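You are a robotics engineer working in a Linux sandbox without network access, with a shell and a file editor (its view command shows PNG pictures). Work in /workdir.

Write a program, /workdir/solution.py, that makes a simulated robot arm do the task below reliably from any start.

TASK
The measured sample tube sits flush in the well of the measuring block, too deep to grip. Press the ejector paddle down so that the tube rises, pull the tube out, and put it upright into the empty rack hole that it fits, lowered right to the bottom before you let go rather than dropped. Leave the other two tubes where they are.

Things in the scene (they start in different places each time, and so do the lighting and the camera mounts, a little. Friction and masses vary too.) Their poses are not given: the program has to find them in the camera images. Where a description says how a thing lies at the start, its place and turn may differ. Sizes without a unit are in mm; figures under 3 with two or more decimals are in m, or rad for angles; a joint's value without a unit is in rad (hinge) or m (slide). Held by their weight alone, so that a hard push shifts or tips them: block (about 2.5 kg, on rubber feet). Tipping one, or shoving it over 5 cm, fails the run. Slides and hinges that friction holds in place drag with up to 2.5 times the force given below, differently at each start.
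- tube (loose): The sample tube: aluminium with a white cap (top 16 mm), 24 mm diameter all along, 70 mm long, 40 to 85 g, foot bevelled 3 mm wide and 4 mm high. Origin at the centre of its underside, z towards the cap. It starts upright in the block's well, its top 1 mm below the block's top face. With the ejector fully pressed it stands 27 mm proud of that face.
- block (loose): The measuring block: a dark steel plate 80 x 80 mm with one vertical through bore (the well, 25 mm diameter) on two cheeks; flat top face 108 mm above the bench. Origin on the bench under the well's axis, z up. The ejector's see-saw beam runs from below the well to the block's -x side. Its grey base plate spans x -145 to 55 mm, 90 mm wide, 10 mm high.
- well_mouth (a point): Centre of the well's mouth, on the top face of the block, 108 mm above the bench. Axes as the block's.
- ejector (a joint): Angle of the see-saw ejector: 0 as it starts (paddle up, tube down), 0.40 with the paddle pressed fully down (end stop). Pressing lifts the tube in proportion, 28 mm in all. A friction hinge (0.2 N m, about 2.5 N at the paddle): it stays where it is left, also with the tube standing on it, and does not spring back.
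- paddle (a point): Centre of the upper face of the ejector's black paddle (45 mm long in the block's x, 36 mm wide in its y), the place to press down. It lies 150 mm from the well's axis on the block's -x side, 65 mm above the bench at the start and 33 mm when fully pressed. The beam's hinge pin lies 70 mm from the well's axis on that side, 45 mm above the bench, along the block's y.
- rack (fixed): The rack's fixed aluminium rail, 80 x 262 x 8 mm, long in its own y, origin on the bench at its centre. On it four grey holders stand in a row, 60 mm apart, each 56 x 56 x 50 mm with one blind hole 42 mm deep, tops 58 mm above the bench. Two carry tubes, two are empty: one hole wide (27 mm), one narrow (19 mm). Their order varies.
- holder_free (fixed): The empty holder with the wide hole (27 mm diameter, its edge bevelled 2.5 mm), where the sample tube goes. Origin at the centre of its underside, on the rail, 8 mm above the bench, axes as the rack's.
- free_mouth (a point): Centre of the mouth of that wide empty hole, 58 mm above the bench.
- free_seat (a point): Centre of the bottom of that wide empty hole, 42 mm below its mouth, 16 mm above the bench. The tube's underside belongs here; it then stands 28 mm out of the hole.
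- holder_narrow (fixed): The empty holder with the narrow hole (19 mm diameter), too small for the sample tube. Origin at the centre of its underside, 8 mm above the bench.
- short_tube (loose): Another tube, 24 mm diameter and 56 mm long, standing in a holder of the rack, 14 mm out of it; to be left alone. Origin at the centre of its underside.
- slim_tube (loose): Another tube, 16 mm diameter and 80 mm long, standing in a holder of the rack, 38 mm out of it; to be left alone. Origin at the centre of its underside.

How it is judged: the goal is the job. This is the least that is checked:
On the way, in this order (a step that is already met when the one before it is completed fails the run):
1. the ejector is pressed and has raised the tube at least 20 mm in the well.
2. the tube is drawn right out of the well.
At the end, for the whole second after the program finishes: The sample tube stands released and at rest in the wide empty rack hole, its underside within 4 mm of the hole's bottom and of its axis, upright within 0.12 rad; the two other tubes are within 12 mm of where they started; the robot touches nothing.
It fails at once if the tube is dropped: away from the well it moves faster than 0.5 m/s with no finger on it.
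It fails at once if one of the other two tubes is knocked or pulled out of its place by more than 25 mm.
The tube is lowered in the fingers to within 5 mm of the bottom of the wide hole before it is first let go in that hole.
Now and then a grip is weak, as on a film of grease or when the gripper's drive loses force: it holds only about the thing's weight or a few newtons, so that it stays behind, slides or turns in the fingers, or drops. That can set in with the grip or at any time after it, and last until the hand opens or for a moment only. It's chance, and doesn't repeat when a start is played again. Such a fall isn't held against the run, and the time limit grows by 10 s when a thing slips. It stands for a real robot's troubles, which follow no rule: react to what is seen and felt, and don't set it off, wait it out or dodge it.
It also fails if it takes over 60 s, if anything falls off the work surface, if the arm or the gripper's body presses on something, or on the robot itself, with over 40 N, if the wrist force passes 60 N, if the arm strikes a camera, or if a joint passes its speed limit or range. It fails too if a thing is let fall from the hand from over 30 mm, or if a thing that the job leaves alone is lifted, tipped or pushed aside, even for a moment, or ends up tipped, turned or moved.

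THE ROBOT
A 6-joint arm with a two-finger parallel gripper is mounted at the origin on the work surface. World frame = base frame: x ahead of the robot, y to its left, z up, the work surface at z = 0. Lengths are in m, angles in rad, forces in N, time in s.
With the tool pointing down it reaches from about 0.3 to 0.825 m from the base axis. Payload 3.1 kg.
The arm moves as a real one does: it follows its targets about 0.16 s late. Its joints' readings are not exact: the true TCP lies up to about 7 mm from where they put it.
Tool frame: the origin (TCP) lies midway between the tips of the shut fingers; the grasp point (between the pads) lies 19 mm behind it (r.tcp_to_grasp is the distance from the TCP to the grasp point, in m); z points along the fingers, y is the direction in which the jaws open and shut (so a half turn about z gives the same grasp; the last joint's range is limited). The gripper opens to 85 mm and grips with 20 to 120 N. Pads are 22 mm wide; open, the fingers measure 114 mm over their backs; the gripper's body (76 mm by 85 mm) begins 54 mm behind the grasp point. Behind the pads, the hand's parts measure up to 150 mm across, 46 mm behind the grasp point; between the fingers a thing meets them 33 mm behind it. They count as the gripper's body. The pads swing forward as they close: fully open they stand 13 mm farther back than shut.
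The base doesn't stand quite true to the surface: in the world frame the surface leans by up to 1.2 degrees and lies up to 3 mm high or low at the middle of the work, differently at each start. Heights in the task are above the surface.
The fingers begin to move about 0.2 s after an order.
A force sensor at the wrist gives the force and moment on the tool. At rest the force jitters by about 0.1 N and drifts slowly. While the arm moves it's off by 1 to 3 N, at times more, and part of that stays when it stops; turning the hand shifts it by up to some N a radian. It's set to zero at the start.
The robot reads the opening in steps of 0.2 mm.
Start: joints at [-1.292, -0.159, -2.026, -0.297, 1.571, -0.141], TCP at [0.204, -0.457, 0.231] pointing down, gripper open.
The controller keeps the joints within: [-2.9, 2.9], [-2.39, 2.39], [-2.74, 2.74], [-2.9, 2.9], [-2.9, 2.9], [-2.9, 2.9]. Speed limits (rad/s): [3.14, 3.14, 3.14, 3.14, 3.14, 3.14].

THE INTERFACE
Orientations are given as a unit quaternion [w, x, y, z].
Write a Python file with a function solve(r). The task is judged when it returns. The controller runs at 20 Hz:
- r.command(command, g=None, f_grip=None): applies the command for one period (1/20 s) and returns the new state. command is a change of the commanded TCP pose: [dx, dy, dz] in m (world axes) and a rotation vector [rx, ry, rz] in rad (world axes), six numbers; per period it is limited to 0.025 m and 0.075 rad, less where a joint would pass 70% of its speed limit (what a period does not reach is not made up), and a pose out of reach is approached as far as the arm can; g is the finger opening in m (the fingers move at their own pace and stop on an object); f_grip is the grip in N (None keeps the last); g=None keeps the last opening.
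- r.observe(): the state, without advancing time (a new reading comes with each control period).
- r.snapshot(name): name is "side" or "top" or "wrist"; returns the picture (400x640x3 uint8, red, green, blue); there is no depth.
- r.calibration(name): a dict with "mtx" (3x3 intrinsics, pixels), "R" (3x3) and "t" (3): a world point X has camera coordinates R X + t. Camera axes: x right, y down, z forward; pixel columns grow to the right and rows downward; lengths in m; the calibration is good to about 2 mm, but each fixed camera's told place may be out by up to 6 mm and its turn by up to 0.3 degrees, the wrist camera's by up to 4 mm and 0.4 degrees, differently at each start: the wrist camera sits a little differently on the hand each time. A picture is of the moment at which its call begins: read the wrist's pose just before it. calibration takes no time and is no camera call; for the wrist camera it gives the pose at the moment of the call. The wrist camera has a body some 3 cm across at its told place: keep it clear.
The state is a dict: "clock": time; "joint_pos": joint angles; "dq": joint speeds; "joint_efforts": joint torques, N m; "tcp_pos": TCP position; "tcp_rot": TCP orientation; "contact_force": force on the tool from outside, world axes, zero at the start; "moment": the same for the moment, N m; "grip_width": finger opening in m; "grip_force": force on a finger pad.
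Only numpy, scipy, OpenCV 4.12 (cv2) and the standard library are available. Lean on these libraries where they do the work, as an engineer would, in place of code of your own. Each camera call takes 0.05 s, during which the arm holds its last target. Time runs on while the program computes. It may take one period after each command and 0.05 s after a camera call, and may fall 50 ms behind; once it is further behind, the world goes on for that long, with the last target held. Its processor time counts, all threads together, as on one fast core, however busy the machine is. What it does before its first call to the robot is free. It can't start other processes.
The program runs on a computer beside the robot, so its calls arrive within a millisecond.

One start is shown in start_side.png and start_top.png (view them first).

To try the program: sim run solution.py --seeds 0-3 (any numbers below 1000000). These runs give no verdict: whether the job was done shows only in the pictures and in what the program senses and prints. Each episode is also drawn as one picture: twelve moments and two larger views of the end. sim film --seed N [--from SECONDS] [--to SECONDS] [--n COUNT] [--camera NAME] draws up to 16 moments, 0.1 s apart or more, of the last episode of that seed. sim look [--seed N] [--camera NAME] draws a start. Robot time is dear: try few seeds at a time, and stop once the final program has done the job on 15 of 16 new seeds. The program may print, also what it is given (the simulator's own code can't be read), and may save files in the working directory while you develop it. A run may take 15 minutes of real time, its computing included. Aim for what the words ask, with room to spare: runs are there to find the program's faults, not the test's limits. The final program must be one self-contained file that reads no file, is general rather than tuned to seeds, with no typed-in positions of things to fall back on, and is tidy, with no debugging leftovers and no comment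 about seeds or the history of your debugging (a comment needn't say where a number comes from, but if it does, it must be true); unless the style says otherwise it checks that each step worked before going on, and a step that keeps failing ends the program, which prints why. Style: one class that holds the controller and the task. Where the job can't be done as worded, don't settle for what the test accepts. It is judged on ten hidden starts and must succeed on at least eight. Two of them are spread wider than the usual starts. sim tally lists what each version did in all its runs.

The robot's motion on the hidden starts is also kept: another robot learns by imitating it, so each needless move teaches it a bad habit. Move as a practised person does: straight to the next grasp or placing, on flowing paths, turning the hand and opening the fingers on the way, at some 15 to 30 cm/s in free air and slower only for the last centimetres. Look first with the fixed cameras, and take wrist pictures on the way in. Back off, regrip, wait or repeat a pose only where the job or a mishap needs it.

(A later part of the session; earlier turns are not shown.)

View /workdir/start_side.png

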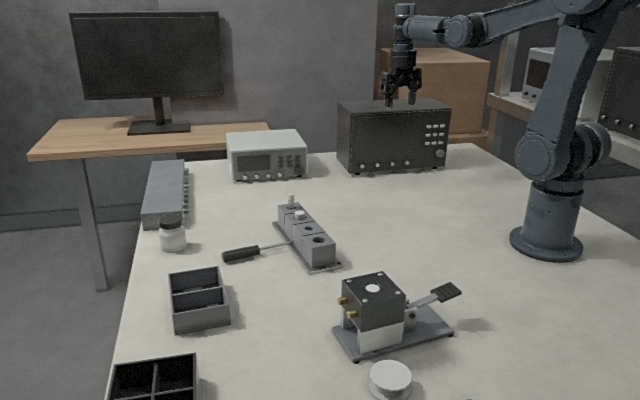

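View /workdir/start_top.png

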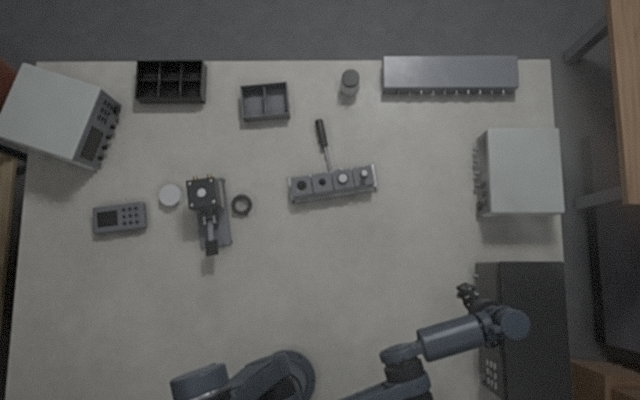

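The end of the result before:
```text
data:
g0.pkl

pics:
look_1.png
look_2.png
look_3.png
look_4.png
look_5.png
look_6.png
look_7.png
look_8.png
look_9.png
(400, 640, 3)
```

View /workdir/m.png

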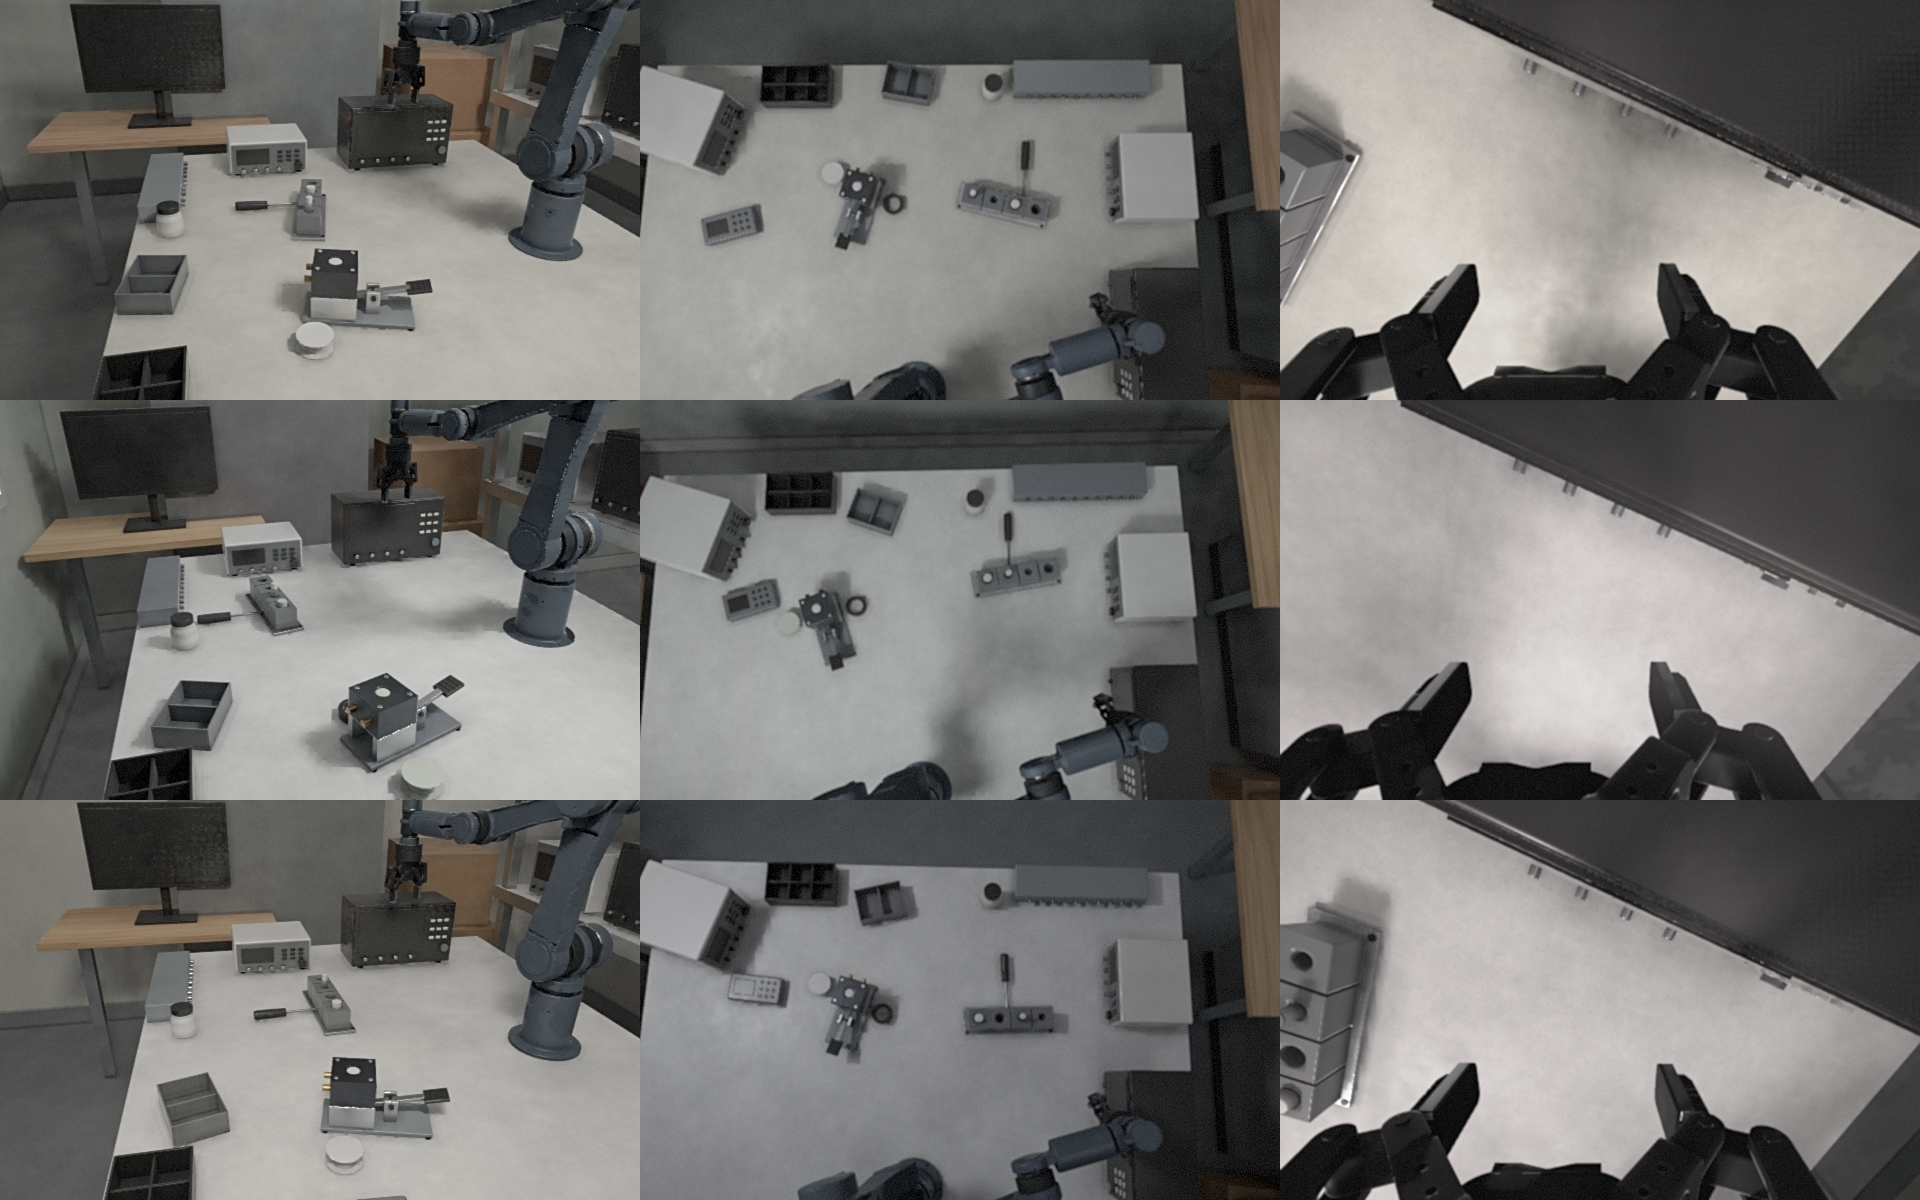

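```bash
cd /workdir; mkdir -p looks; for s in $(seq 3 26); do for c in top side; do p=$(sim look --seed $s --camera $c | cut -d' ' -f2); mv $p looks/${c}_$s.png; done; done; python -c "
import cv2,numpy as np
I=[cv2.imread(f'looks/top_{i}.png')[60:340,60:540] for i in range(3,27)]
cv2.imwrite('m.png',np.vstack([np.hstack(I[i:i+4]) for i in range(0,24,4)]))
import pickle
from scipy.spatial.transform import Rotation as Ro
d=pickle.load(open('data/g0.pkl','rb'))
for c in ('side','top','wrist'):
  k=d[c][1]; print(c,-k['R'].T@k['t'])
s=d['st'];R=Ro.from_quat(s['tcp_rot'],scalar_first=True).as_matrix()
print(R);print(R.T@(-k['R'].T@k['t']-s['tcp_pos']));print(R.T@k['R'].T)
cv2.imwrite('z.png',np.vstack([cv2.resize(d['top'][0][130:270,160:430,::-1],None,fx=5,fy=5,interpolation=cv2.INTER_CUBIC),cv2.resize(d['side'][0][170:350,200:470,::-1],None,fx=5,fy=5,interpolation=cv2.INTER_CUBIC)]))
"
```

View /workdir/m.png

View /workdir/z.png

```text
side [0.75211365 0.87946866 0.57356216]
top [ 0.31238667 -0.1445179   1.35803234]
wrist [ 0.22386697 -0.53070736  0.36839306]
[[ 0.40914024 -0.91246972 -0.00181086]
 [-0.9123662  -0.40912237  0.01438084]
 [-0.01386295 -0.00423162 -0.99989495]]
[ 0.07779131  0.01337582 -0.14349404]
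[[-8.77418555e-04 -9.51213690e-01 -3.08531595e-01]
 [ 9.99999615e-01 -8.36327671e-04 -2.65424638e-04]
 [-5.55796090e-06 -3.08531709e-01  9.51214058e-01]]
```

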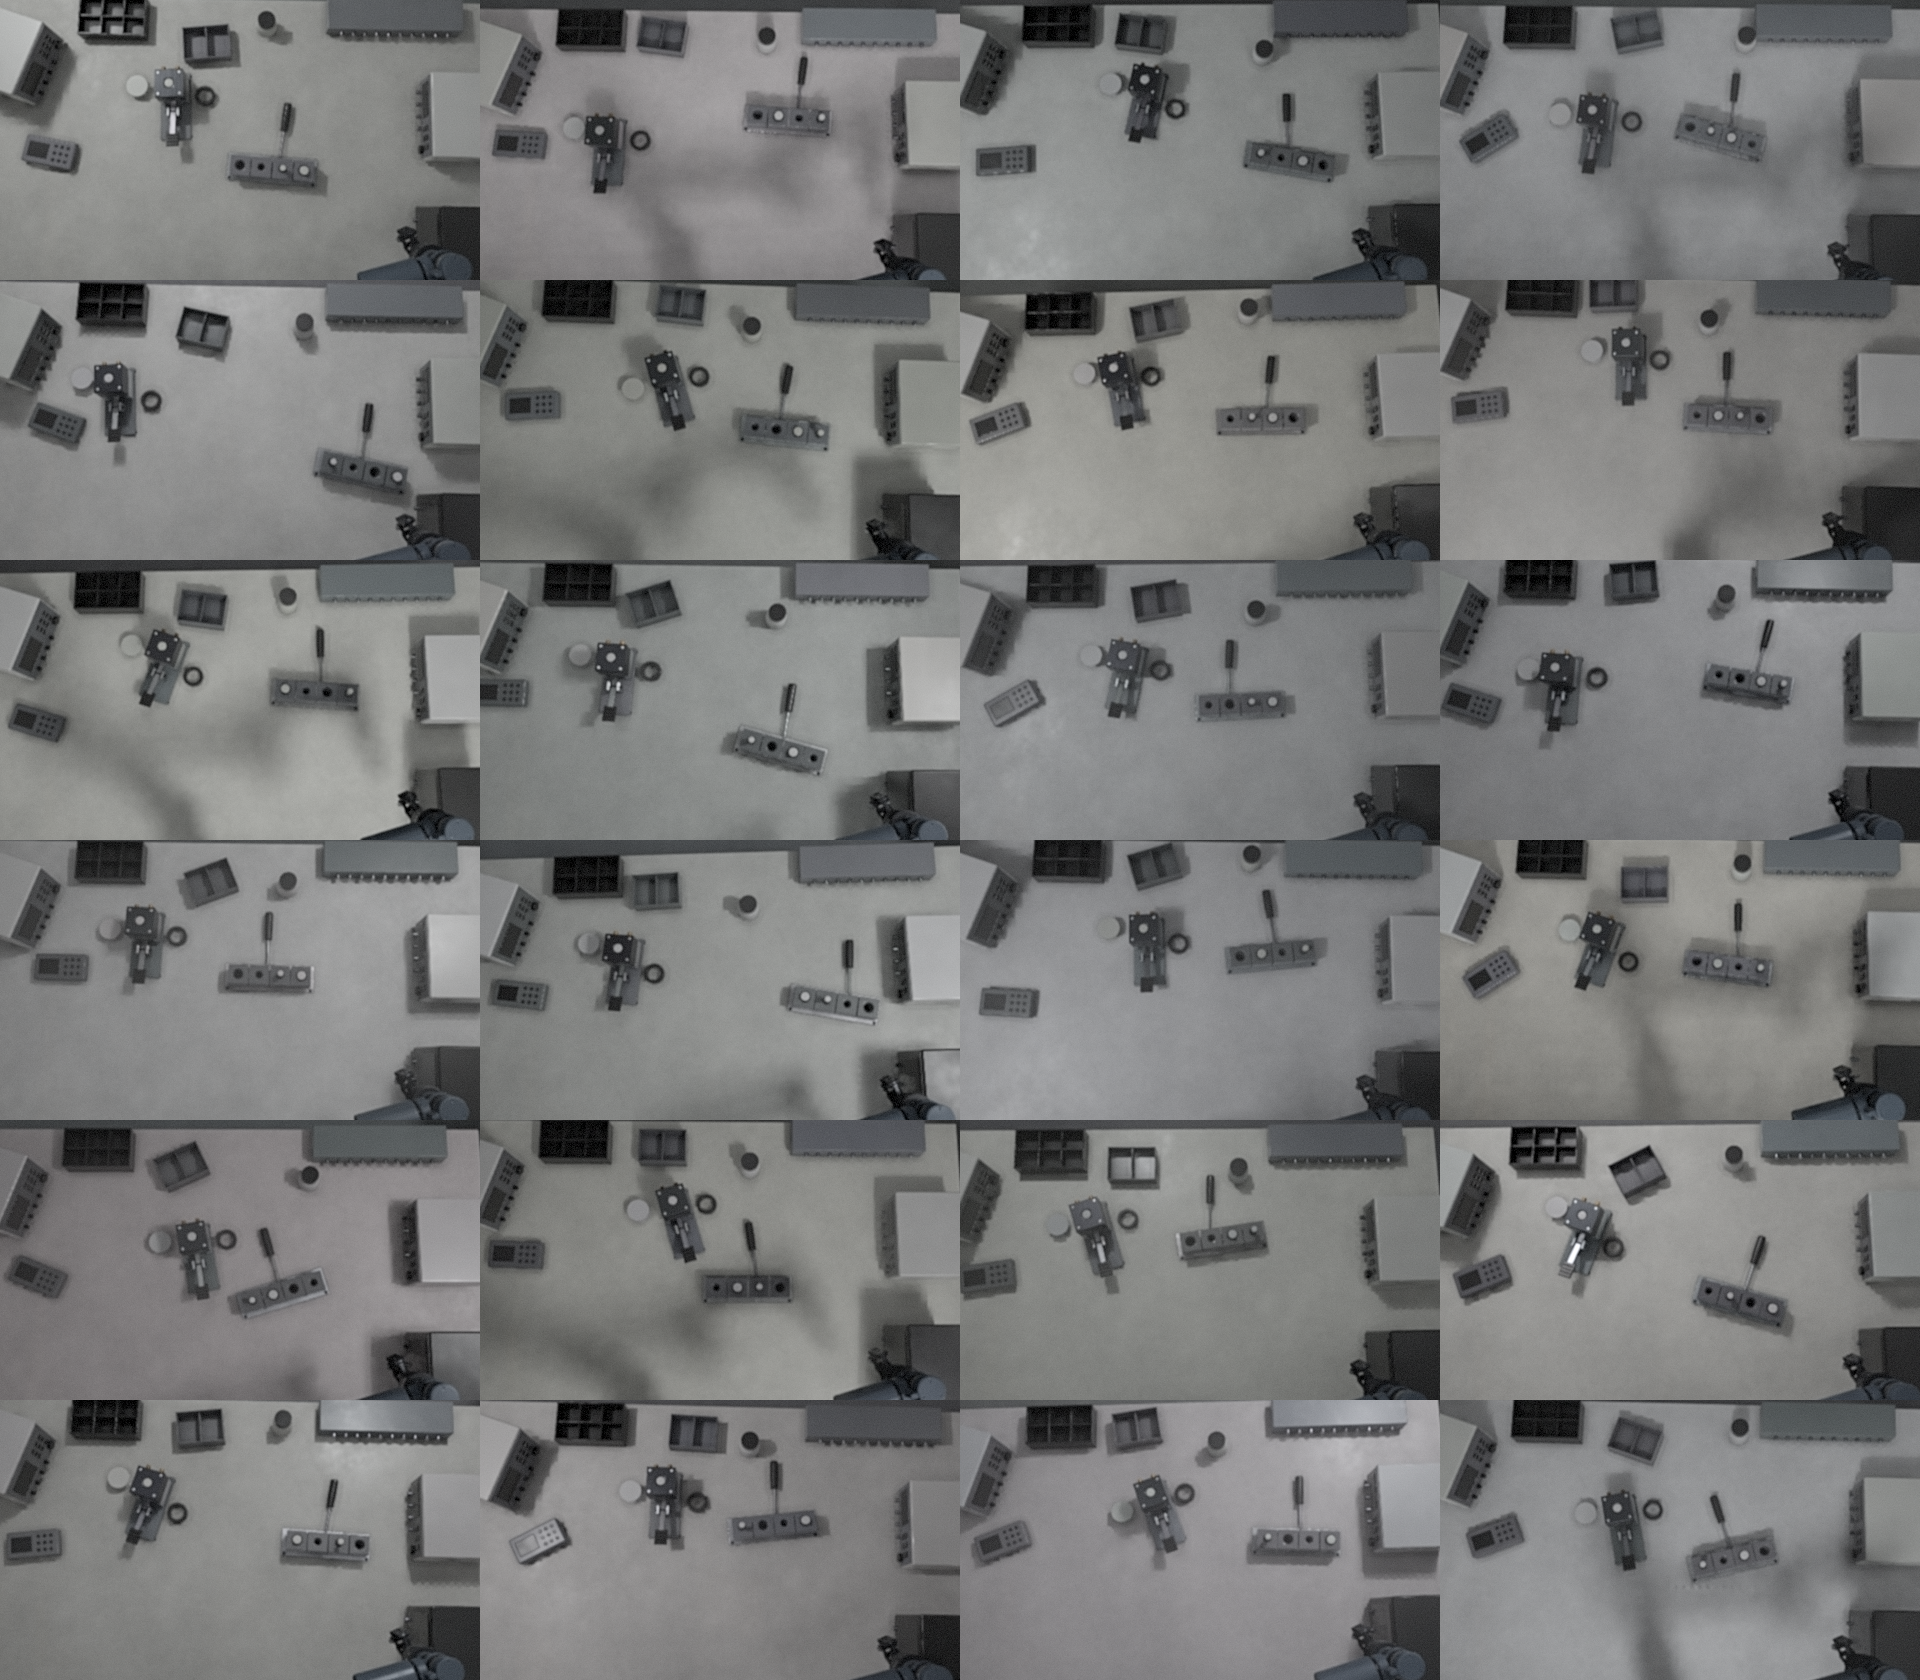

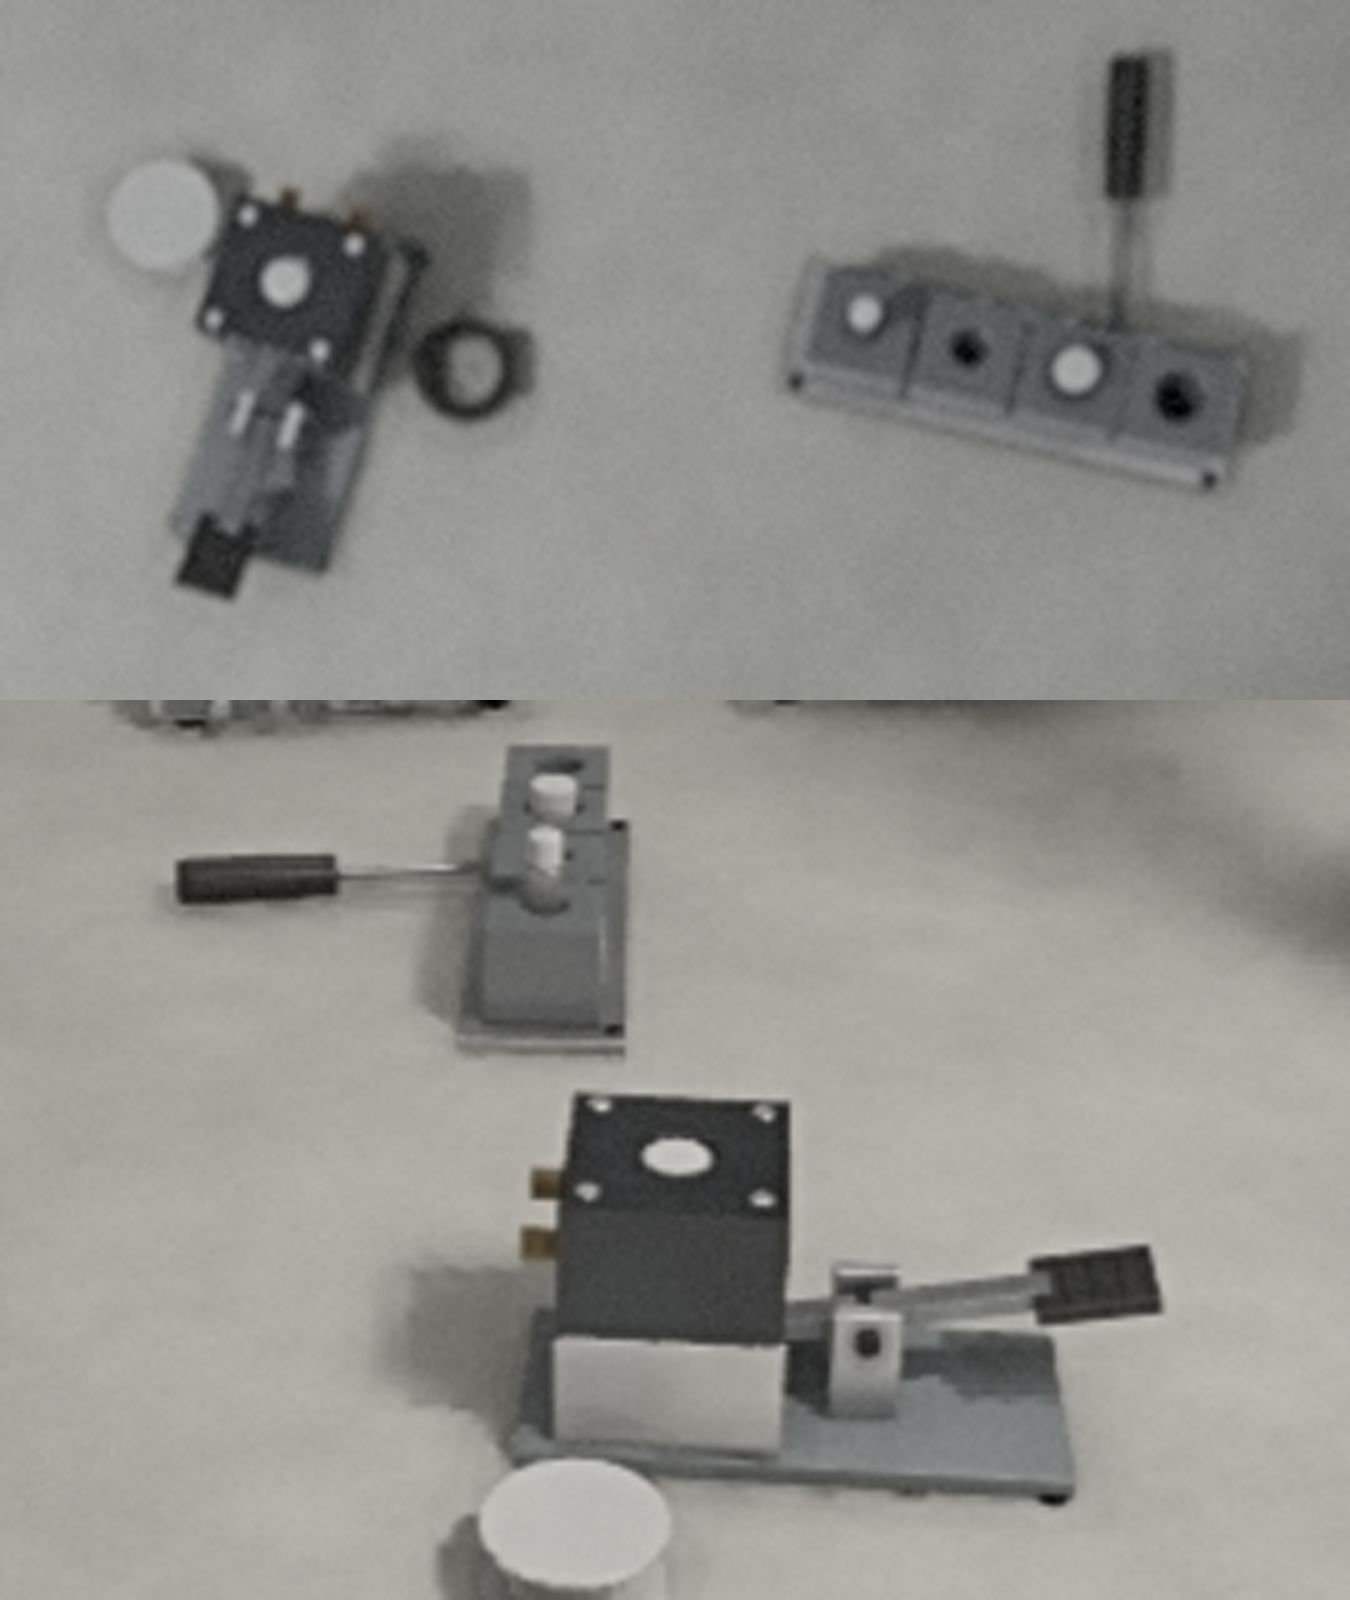

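```bash
cd /workdir; for s in $(seq 27 62); do for c in top; do p=$(sim look --seed $s --camera $c | cut -d' ' -f2); mv $p looks/${c}_$s.png; done; done
cat > top.py <<'E'
import numpy as np, cv2, pickle, itertools, time
from scipy import ndimage, optimize
def project(cam,P):
    p=(np.asarray(P)@cam['R'].T+cam['t'])@cam['mtx'].T
    return p[...,:2]/p[...,2:]
def backproject(cam,uv,z):
    uv=np.asarray(uv,float)
    d=np.concatenate([uv,np.ones(uv.shape[:-1]+(1,))],-1)@np.linalg.inv(cam['mtx']).T@cam['R']
    o=-cam['R'].T@cam['t']
    return o+d*((z-o[2])/d[...,2:])
def sample(img,uv):
    return ndimage.map_coordinates(img,[uv[...,1],uv[...,0]],order=1,mode='nearest')
def place(P,pose):
    c,s=np.cos(pose[3]),np.sin(pose[3])
    return P@np.array([[c,s,0],[-s,c,0],[0,0,1]])+pose[:3]
def ring(x,y,z,r,n=12):
    a=np.arange(n)*2*np.pi/n
    return np.c_[x+r*np.cos(a),y+r*np.sin(a),np.full(n,z)]
def grid(x0,x1,y0,y1,z,step=.004):
    X,Y=np.meshgrid(np.arange(x0,x1+1e-6,step),np.arange(y0,y1+1e-6,step))
    return np.c_[X.ravel(),Y.ravel(),np.full(X.size,z)]
def caps(g,cam):
    s=cam['mtx'][0,0]*.007/np.linalg.norm(cam['R']@[.55,0,.08]+cam['t'])
    a=cv2.GaussianBlur(g,(0,0),.6*s)
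    k=cv2.getStructuringElement(cv2.MORPH_ELLIPSE,(int(5*s)|1,)*2)
    th=cv2.GaussianBlur(cv2.morphologyEx(a,cv2.MORPH_TOPHAT,k),(0,0),.6*s)
    v,u=np.nonzero((th==cv2.dilate(th,k))&(th>.06))
    uv=np.c_[u,v]; P=backproject(cam,uv,.08); rr=np.hypot(P[:,0],P[:,1])
    ok=(rr>.28)&(rr<.88)&(P[:,0]>.15)
    uv=uv[ok]; o=np.argsort(-th[uv[:,1],uv[:,0]])[:30]
    return uv[o],th[uv[o,1],uv[o,0]]
def ncc(a,b):
    a=a-a.mean(-1,keepdims=True);b=b-b.mean()
    return a@b/(np.linalg.norm(a,axis=-1)*np.linalg.norm(b)+1e-9)
def block_model():
    P=grid(-.036,.036,-.036,.036,.108,.003)
    v=np.zeros(len(P)); v[np.hypot(P[:,0],P[:,1])<.012]=1
    v[np.hypot(abs(P[:,0])-.031,abs(P[:,1])-.031)<.005]=.8
    return P,v
def find_block(g,cam,uv):
    P,v=block_model()
    yaws=np.arange(0,np.pi/2,.1)
    Q=np.array([place(P,np.array([0,0,0,a])) for a in yaws])
    res=[]
    for c in backproject(cam,uv,.108):
        s=ncc(sample(g,project(cam,Q+c*[1,1,0])),v); res.append((s.max(),c[0],c[1],yaws[s.argmax()]))
    res.sort(reverse=True)
    f=lambda p:-ncc(sample(g,project(cam,place(P,np.array([p[0],p[1],0,p[2]])))),v)
    x0=np.array(res[0][1:])
    o=optimize.minimize(f,x0,method='Nelder-Mead',options=dict(initial_simplex=np.vstack([x0,x0+np.diag([.002,.002,.05])]),xatol=3e-4,fatol=1e-3))
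    tail=np.vstack([grid(-.14,-.06,-.04,.04,.01,.008),grid(-.165,-.135,-.014,.014,.065)])
    d=[sample(g,project(cam,place(tail,np.array([*o.x[:2],0,o.x[2]+k*np.pi/2])))).mean() for k in range(4)]
    yaw=(o.x[2]+np.argmin(d)*np.pi/2+np.pi)%(2*np.pi)-np.pi
    return np.array([*o.x[:2],0,yaw]),(-o.fun,res[1][0],np.sort(d)[1]-min(d))
SL=np.array([-.09,-.03,.03,.09])
def rack_model(short,slim,cam,pose):
    P=grid(-.024,.024,-.114,.114,.058,.003)
    v=np.zeros(len(P))
    eye=-cam['R'].T@cam['t']
    W=place(P,pose)
    for k in range(4):
        if k in (short,slim):
            z,r=(.072,.012) if k==short else (.096,.008)
            c=place(np.array([0,SL[k],z]),pose); c=eye+(c-eye)*(eye[2]-.058)/(eye[2]-z)
            v[np.linalg.norm(W-c,axis=1)<r]=1
        else: v[np.hypot(P[:,0],P[:,1]-SL[k])<.011]=-.7
    return P,v
def find_rack(g,cam,uv):
    A=backproject(cam,uv,.072);B=backproject(cam,uv,.096);res=[]
    for i,j in itertools.permutations(range(len(uv)),2):
        d=(B[j]-A[i])[:2];L=np.linalg.norm(d);n=round(L/.06)
        if not 1<=n<=3 or abs(L-.06*n)>.008: continue
        for k in range(4-n):
            c=(A[i]+B[j])[:2]/2-d/L*(SL[k]+SL[k+n])/2
            pose=np.array([*c,0,np.arctan2(-d[0],d[1])])
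            P,v=rack_model(k,k+n,cam,pose)
            res.append((ncc(sample(g,project(cam,place(P,pose))),v),k,k+n,pose))
    res.sort(key=lambda a:-a[0])
    s,a,b,pose=res[0]
    em=[k for k in range(4) if k not in(a,b)]
    dk=[]
    for k in em:
        f=lambda r:np.mean(sample(g,project(cam,place(ring(0,SL[k],.058,r,16),pose))))
        dk.append([f(.022)-f(r) for r in (.004,.008,.0115)])
    dk=np.array(dk)
    w=em[int(np.argmax(dk[:,2]))]
    return pose,a,b,w,(s,[r[0] for r in res if np.linalg.norm(r[3][:2]-pose[:2])>.02][:1],dk.round(2).tolist())
if __name__=='__main__':
    cam=pickle.load(open('data/g0.pkl','rb'))['top'][1];T=[]
    for s in range(3,63):
        im=cv2.imread(f'looks/top_{s}.png');t=time.process_time()
        g=np.log(cv2.cvtColor(im,cv2.COLOR_BGR2GRAY).astype('f4')+10)
        uv,w=caps(g,cam);b,q=find_block(g,cam,uv);p,a,bb,wd,q2=find_rack(g,cam,uv)
        print(s,b.round(2),np.round(q,2),p.round(2),np.round(q2[0],2),np.round(q2[1],2),q2[2],round(time.process_time()-t,2))
        c=project(cam,place(np.array([0,0,.058]),p));o=cv2.getRectSubPix(im,(120,50),tuple(c));o=cv2.resize(o,None,fx=3,fy=3,interpolation=cv2.INTER_CUBIC)
        u=(project(cam,place(np.array([0,SL[wd],.058]),p))-c+[60,25])*3
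        cv2.circle(o,tuple(u.astype(int)),26,(0,0,255),1);cv2.putText(o,str(s),(3,15),0,.5,(0,0,255));T.append(o)
    cv2.imwrite('m.png',np.vstack([np.hstack(T[i:i+5]) for i in range(0,60,5)]))
E
python top.py
```

View /workdir/m.png

```text
3 [0.68 0.13 0.   0.03] [0.82 0.51 0.28] [ 0.45 -0.15  0.   -0.1 ] 0.73 [0.44] [[1.399999976158142, 0.6399999856948853, 0.15000000596046448], [1.149999976158142, 1.0099999904632568, 0.6100000143051147]] 0.08
4 [ 0.55  0.26  0.   -0.04] [0.86 0.68 0.64] [ 0.59 -0.26  0.    3.04] 0.73 [0.47] [[1.0399999618530273, 0.7599999904632568, 0.5], [1.4500000476837158, 0.6800000071525574, 0.1899999976158142]] 0.06
5 [ 0.69  0.09  0.   -0.2 ] [0.83 0.63 0.38] [ 0.47 -0.32  0.   -0.17] 0.72 [0.34] [[1.1100000143051147, 1.0499999523162842, 0.6700000166893005], [1.350000023841858, 0.5799999833106995, 0.12999999523162842]] 0.06
6 [ 0.6   0.17  0.   -0.11] [0.88 0.72 0.45] [ 0.54 -0.18  0.   -0.27] 0.83 [0.47] [[0.5799999833106995, 0.41999998688697815, 0.15000000596046448], [0.75, 0.6399999856948853, 0.4000000059604645]] 0.06
7 [0.64 0.29 0.   0.06] [0.86 0.43 0.6 ] [ 0.39 -0.4   0.   -0.23] 0.76 [0.41] [[1.3700000047683716, 1.3200000524520874, 0.6600000262260437], [1.3300000429153442, 0.6100000143051147, 0.10999999940395355]] 0.07
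8 [0.66 0.09 0.   0.28] [0.87 0.64 0.64] [ 0.49 -0.25  0.    3.03] 0.75 [0.37] [[1.340000033378601, 0.550000011920929, 0.15000000596046448], [1.7300000190734863, 1.2799999713897705, 0.6000000238418579]] 0.08
9 [0.67 0.17 0.   0.22] [0.84 0.63 0.47] [ 0.53 -0.24  0.    0.01] 0.71 [0.52] [[1.1799999475479126, 1.0700000524520874, 0.5600000023841858], [1.350000023841858, 0.5600000023841858, 0.1899999976158142]] 0.07
10 [0.74 0.08 0.   0.01] [0.88 0.67 0.18] [ 0.53 -0.2   0.    3.06] 0.77 [0.43] [[0.7400000095367432, 0.41999998688697815, 0.10999999940395355], [0.8199999928474426, 0.6399999856948853, 0.41999998688697815]] 0.08
11 [ 0.67  0.15  0.   -0.33] [0.85 0.64 0.24] [ 0.55 -0.28  0.    3.06] 0.73 [0.42] [[1.4299999475479126, 0.5799999833106995, 0.14000000059604645], [1.350000023841858, 1.1799999475479126, 0.6000000238418579]] 0.07
12 [ 0.64  0.23  0.   -0.07] [0.88 0.47 0.3 ] [ 0.39 -0.24  0.   -0.27] 0.72 [0.55] [[1.2599999904632568, 0.8199999928474426, 0.23000000417232513], [1.690000057220459, 1.5099999904632568, 0.699999988079071]] 0.07
13 [ 0.65  0.15  0.   -0.18] [0.89 0.55 0.22] [ 0.51 -0.18  0.    0.06] 0.79 [0.46] [[0.7599999904632568, 0.6800000071525574, 0.3799999952316284], [0.6499999761581421, 0.4000000059604645, 0.18000000715255737]] 0.09
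14 [ 0.61  0.27  0.   -0.07] [0.89 0.38 0.56] [ 0.58 -0.26  0.    2.96] 0.69 [0.4] [[1.5, 0.8100000023841858, 0.20999999344348907], [1.7699999809265137, 1.649999976158142, 0.8500000238418579]] 0.08
15 [ 0.69  0.21  0.   -0.06] [0.88 0.36 0.43] [ 0.54 -0.15  0.   -0.08] 0.73 [0.25] [[0.6100000143051147, 0.38999998569488525, 0.17000000178813934], [0.5899999737739563, 0.44999998807907104, 0.33000001311302185]] 0.07
16 [ 0.61  0.21  0.   -0.09] [0.84 0.56 0.48] [ 0.46 -0.39  0.    2.99] 0.64 [0.52] [[1.5099999904632568, 0.7699999809265137, 0.20999999344348907], [1.409999966621399, 1.3899999856948853, 0.9200000166893005]] 0.07
17 [0.66 0.09 0.   0.03] [0.88 0.54 0.27] [ 0.6  -0.27  0.   -3.08] 0.82 [0.42] [[0.6000000238418579, 0.5400000214576721, 0.3700000047683716], [0.6299999952316284, 0.3499999940395355, 0.12999999523162842]] 0.08
18 [ 0.66  0.16  0.   -0.32] [0.87 0.65 0.47] [ 0.57 -0.2   0.    3.  ] 0.72 [0.49] [[1.2799999713897705, 0.9900000095367432, 0.49000000953674316], [1.4600000381469727, 0.6100000143051147, 0.1899999976158142]] 0.09
19 [0.58 0.06 0.   0.17] [0.89 0.55 0.39] [ 0.44 -0.19  0.    0.26] 0.74 [0.56] [[0.9700000286102295, 0.6299999952316284, 0.2800000011920929], [1.0099999904632568, 0.8999999761581421, 0.5400000214576721]] 0.08
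20 [0.69 0.06 0.   0.28] [0.88 0.64 0.22] [ 0.45 -0.14  0.    3.14] 0.77 [0.43] [[1.4800000190734863, 0.5400000214576721, 0.12999999523162842], [0.9300000071525574, 0.9200000166893005, 0.5899999737739563]] 0.08
21 [0.65 0.24 0.   0.3 ] [0.85 0.35 0.21] [ 0.59 -0.13  0.   -3.01] 0.7 [0.37] [[0.6499999761581421, 0.6200000047683716, 0.47999998927116394], [0.6800000071525574, 0.4699999988079071, 0.1599999964237213]] 0.08
22 [ 0.65  0.2   0.   -0.33] [0.86 0.57 0.24] [ 0.41 -0.23  0.   -0.29] 0.76 [0.47] [[1.6799999475479126, 1.3200000524520874, 0.6499999761581421], [1.690000057220459, 0.6700000166893005, 0.1599999964237213]] 0.08
23 [ 0.68  0.19  0.   -0.3 ] [0.88 0.39 0.61] [ 0.52 -0.31  0.    3.05] 0.63 [0.38] [[1.5800000429153442, 0.7300000190734863, 0.1899999976158142], [1.340000033378601, 1.1299999952316284, 0.7200000286102295]] 0.07
24 [ 0.68  0.1   0.   -0.03] [0.85 0.48 0.4 ] [ 0.57 -0.21  0.    0.1 ] 0.79 [0.36] [[1.2100000381469727, 0.6600000262260437, 0.1599999964237213], [0.9900000095367432, 0.9300000071525574, 0.5400000214576721]] 0.07
25 [0.65 0.07 0.   0.34] [0.87 0.36 0.27] [ 0.53 -0.34  0.   -0.03] 0.73 [0.31] [[0.7599999904632568, 0.47999998927116394, 0.14000000059604645], [0.699999988079071, 0.6800000071525574, 0.46000000834465027]] 0.06
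26 [0.61 0.1  0.   0.18] [0.88 0.72 0.64] [ 0.47 -0.22  0.    0.23] 0.78 [0.42] [[0.7799999713897705, 0.6399999856948853, 0.4099999964237213], [0.9300000071525574, 0.4699999988079071, 0.11999999731779099]] 0.07
27 [0.67 0.24 0.   0.21] [0.86 0.37 0.36] [ 0.62 -0.23  0.   -0.06] 0.68 [0.45] [[1.4500000476837158, 0.6399999856948853, 0.17000000178813934], [1.6100000143051147, 1.1699999570846558, 0.5899999737739563]] 0.08
28 [0.64 0.21 0.   0.26] [0.87 0.41 0.23] [ 0.55 -0.2   0.   -2.85] 0.7 [0.33] [[1.8700000047683716, 1.2400000095367432, 0.5899999737739563], [1.6399999856948853, 0.5899999737739563, 0.15000000596046448]] 0.07
29 [ 0.56  0.23  0.   -0.29] [0.88 0.51 0.28] [ 0.54 -0.31  0.   -2.89] 0.73 [0.4] [[1.2899999618530273, 0.6700000166893005, 0.17000000178813934], [1.5399999618530273, 1.0099999904632568, 0.5400000214576721]] 0.09
30 [0.61 0.07 0.   0.28] [0.89 0.56 0.44] [ 0.46 -0.18  0.   -3.06] 0.77 [0.33] [[0.8600000143051147, 0.4399999976158142, 0.15000000596046448], [0.9399999976158142, 0.8899999856948853, 0.5199999809265137]] 0.09
31 [0.53 0.26 0.   0.31] [0.87 0.63 0.65] [ 0.47 -0.14  0.   -2.97] 0.61 [0.32] [[0.7400000095367432, 0.6399999856948853, 0.30000001192092896], [0.8399999737739563, 0.6700000166893005, 0.5899999737739563]] 0.08
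32 [ 0.67  0.11  0.   -0.  ] [0.89 0.57 0.29] [ 0.45 -0.19  0.    0.13] 0.74 [0.45] [[1.25, 0.6299999952316284, 0.15000000596046448], [1.659999966621399, 1.5299999713897705, 0.6800000071525574]] 0.08
33 [0.61 0.17 0.   0.23] [0.84 0.69 0.5 ] [ 0.59 -0.27  0.   -0.2 ] 0.76 [0.45] [[1.600000023841858, 1.0700000524520874, 0.5299999713897705], [1.190000057220459, 0.5, 0.2199999988079071]] 0.08
34 [0.69 0.12 0.   3.1 ] [0.88 0.43 0.02] [ 0.63 -0.23  0.   -3.11] 0.72 [0.31] [[0.5899999737739563, 0.46000000834465027, 0.30000001192092896], [0.5299999713897705, 0.33000001311302185, 0.12999999523162842]] 0.08
35 [0.5  0.34 0.   0.23] [0.9  0.67 0.39] [ 0.42 -0.18  0.    2.84] 0.8 [0.37] [[0.5299999713897705, 0.33000001311302185, 0.10000000149011612], [0.3799999952316284, 0.3700000047683716, 0.25]] 0.07
36 [ 0.56  0.3   0.   -0.34] [0.89 0.34 0.6 ] [ 0.6  -0.17  0.    0.12] 0.78 [0.26] [[0.800000011920929, 0.8199999928474426, 0.5600000023841858], [0.8500000238418579, 0.5199999809265137, 0.1599999964237213]] 0.07
37 [ 0.6   0.1   0.   -0.22] [0.84 0.52 0.4 ] [ 0.59 -0.26  0.   -0.02] 0.77 [0.55] [[1.3799999952316284, 1.1799999475479126, 0.5899999737739563], [1.350000023841858, 0.6100000143051147, 0.15000000596046448]] 0.06
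38 [0.58 0.19 0.   0.3 ] [0.89 0.34 0.4 ] [ 0.45 -0.36  0.    0.01] 0.76 [0.39] [[0.7599999904632568, 0.5099999904632568, 0.11999999731779099], [0.7799999713897705, 0.75, 0.44999998807907104]] 0.07
39 [ 0.66  0.15  0.   -0.14] [0.88 0.43 0.24] [ 0.57 -0.15  0.   -2.99] 0.67 [0.44] [[1.9500000476837158, 1.3600000143051147, 0.75], [1.2100000381469727, 0.7699999809265137, 0.3499999940395355]] 0.07
40 [0.65 0.03 0.   0.01] [0.85 0.5  0.37] [ 0.56 -0.34  0.    0.15] 0.78 [0.27] [[0.6000000238418579, 0.6000000238418579, 0.4399999976158142], [0.6600000262260437, 0.4099999964237213, 0.10999999940395355]] 0.08
41 [0.56 0.24 0.   0.22] [0.88 0.42 0.57] [ 0.46 -0.15  0.   -3.01] 0.8 [0.38] [[0.6000000238418579, 0.6100000143051147, 0.4300000071525574], [0.8700000047683716, 0.5099999904632568, 0.14000000059604645]] 0.09
42 [0.65 0.16 0.   0.07] [0.9  0.37 0.42] [ 0.58 -0.28  0.    2.85] 0.75 [0.42] [[0.699999988079071, 0.7200000286102295, 0.5099999904632568], [0.6700000166893005, 0.4399999976158142, 0.18000000715255737]] 0.09
43 [0.56 0.17 0.   0.17] [0.85 0.65 0.58] [ 0.42 -0.24  0.   -3.01] 0.72 [0.4] [[1.440000057220459, 0.7200000286102295, 0.18000000715255737], [1.659999966621399, 1.190000057220459, 0.6499999761581421]] 0.09
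44 [ 0.6   0.23  0.   -0.24] [0.75 0.52 0.2 ] [ 0.42 -0.22  0.    0.21] 0.74 [0.32] [[1.340000033378601, 0.6000000238418579, 0.14000000059604645], [1.2899999618530273, 1.2400000095367432, 0.6100000143051147]] 0.07
45 [0.55 0.16 0.   0.31] [0.84 0.62 0.53] [ 0.5  -0.2   0.    0.14] 0.81 [0.4] [[1.4199999570846558, 0.6499999761581421, 0.17000000178813934], [0.8999999761581421, 0.8899999856948853, 0.5699999928474426]] 0.08
46 [0.64 0.02 0.   0.09] [0.87 0.6  0.66] [ 0.53 -0.25  0.    0.24] 0.79 [0.44] [[1.2599999904632568, 0.5899999737739563, 0.15000000596046448], [1.159999966621399, 0.8899999856948853, 0.46000000834465027]] 0.07
47 [ 0.61  0.32  0.   -0.25] [0.86 0.54 0.17] [ 0.57 -0.35  0.   -2.98] 0.74 [0.44] [[1.4900000095367432, 0.6899999976158142, 0.17000000178813934], [1.3799999952316284, 1.1799999475479126, 0.6399999856948853]] 0.08
48 [0.58 0.22 0.   0.22] [0.88 0.59 0.21] [ 0.44 -0.29  0.    0.15] 0.76 [0.42] [[1.2999999523162842, 0.7099999785423279, 0.17000000178813934], [1.590000033378601, 1.2699999809265137, 0.6000000238418579]] 0.07
49 [ 0.66  0.08  0.   -0.28] [0.84 0.55 0.11] [ 0.4  -0.31  0.   -0.04] 0.83 [0.35] [[0.7300000190734863, 0.44999998807907104, 0.10000000149011612], [0.7599999904632568, 0.75, 0.4300000071525574]] 0.07
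50 [ 0.55  0.3   0.   -0.19] [0.88 0.61 0.38] [ 0.53 -0.23  0.   -3.  ] 0.71 [0.49] [[1.5099999904632568, 0.699999988079071, 0.18000000715255737], [1.9299999475479126, 1.4199999570846558, 0.75]] 0.08
51 [0.66 0.05 0.   0.11] [0.86 0.62 0.39] [ 0.5  -0.25  0.    0.1 ] 0.7 [0.52] [[0.9800000190734863, 0.9200000166893005, 0.5799999833106995], [1.4900000095367432, 0.5400000214576721, 0.15000000596046448]] 0.08
52 [ 0.67  0.16  0.   -0.28] [0.9  0.51 0.37] [ 0.56 -0.26  0.    2.95] 0.7 [0.55] [[1.590000033378601, 0.6200000047683716, 0.12999999523162842], [1.5700000524520874, 1.4199999570846558, 0.8299999833106995]] 0.08
53 [0.63 0.21 0.   0.32] [0.89 0.5  0.49] [ 0.55 -0.27  0.    3.02] 0.71 [0.32] [[1.8300000429153442, 1.4700000286102295, 0.7200000286102295], [1.6100000143051147, 0.800000011920929, 0.20000000298023224]] 0.07
54 [0.69 0.12 0.   0.17] [0.89 0.49 0.09] [ 0.49 -0.33  0.    0.29] 0.81 [0.41] [[0.550000011920929, 0.3700000047683716, 0.12999999523162842], [0.5099999904632568, 0.4699999988079071, 0.3100000023841858]] 0.07
55 [ 0.66  0.18  0.   -0.2 ] [0.82 0.64 0.61] [ 0.52 -0.38  0.    3.  ] 0.7 [0.52] [[0.8399999737739563, 0.47999998927116394, 0.20999999344348907], [0.9900000095367432, 0.8199999928474426, 0.47999998927116394]] 0.07
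56 [0.65 0.2  0.   0.18] [0.84 0.67 0.61] [ 0.61 -0.12  0.   -0.25] 0.75 [0.36] [[0.9200000166893005, 0.5799999833106995, 0.18000000715255737], [1.340000033378601, 1.149999976158142, 0.5699999928474426]] 0.07
57 [ 0.65  0.25  0.   -0.03] [0.81 0.52 0.39] [ 0.5  -0.29  0.   -2.97] 0.78 [0.31] [[1.340000033378601, 1.090000033378601, 0.5899999737739563], [1.0399999618530273, 0.6100000143051147, 0.1599999964237213]] 0.08
58 [0.5  0.22 0.   0.  ] [0.86 0.64 0.41] [ 0.47 -0.27  0.    0.04] 0.79 [0.45] [[0.5699999928474426, 0.5099999904632568, 0.3499999940395355], [0.41999998688697815, 0.28999999165534973, 0.15000000596046448]] 0.09
59 [ 0.72  0.12  0.   -0.03] [0.9  0.49 0.08] [ 0.47 -0.29  0.    3.08] 0.75 [0.39] [[1.1399999856948853, 0.9900000095367432, 0.5400000214576721], [0.8799999952316284, 0.550000011920929, 0.20000000298023224]] 0.07
60 [ 0.66  0.2   0.   -0.24] [0.9  0.52 0.38] [ 0.51 -0.11  0.   -0.12] 0.78 [0.53] [[0.7599999904632568, 0.49000000953674316, 0.11999999731779099], [0.7300000190734863, 0.6700000166893005, 0.41999998688697815]] 0.08
61 [0.63 0.08 0.   0.28] [0.85 0.39 0.24] [ 0.58 -0.22  0.   -3.12] 0.68 [0.35] [[1.409999966621399, 0.7200000286102295, 0.1599999964237213], [1.190000057220459, 1.2300000190734863, 0.8299999833106995]] 0.08
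62 [0.6  0.29 0.   0.24] [0.85 0.44 0.51] [ 0.44 -0.34  0.   -0.06] 0.63 [0.29] [[1.1399999856948853, 0.49000000953674316, 0.23999999463558197], [1.059999942779541, 0.7400000095367432, 0.49000000953674316]] 0.07
```

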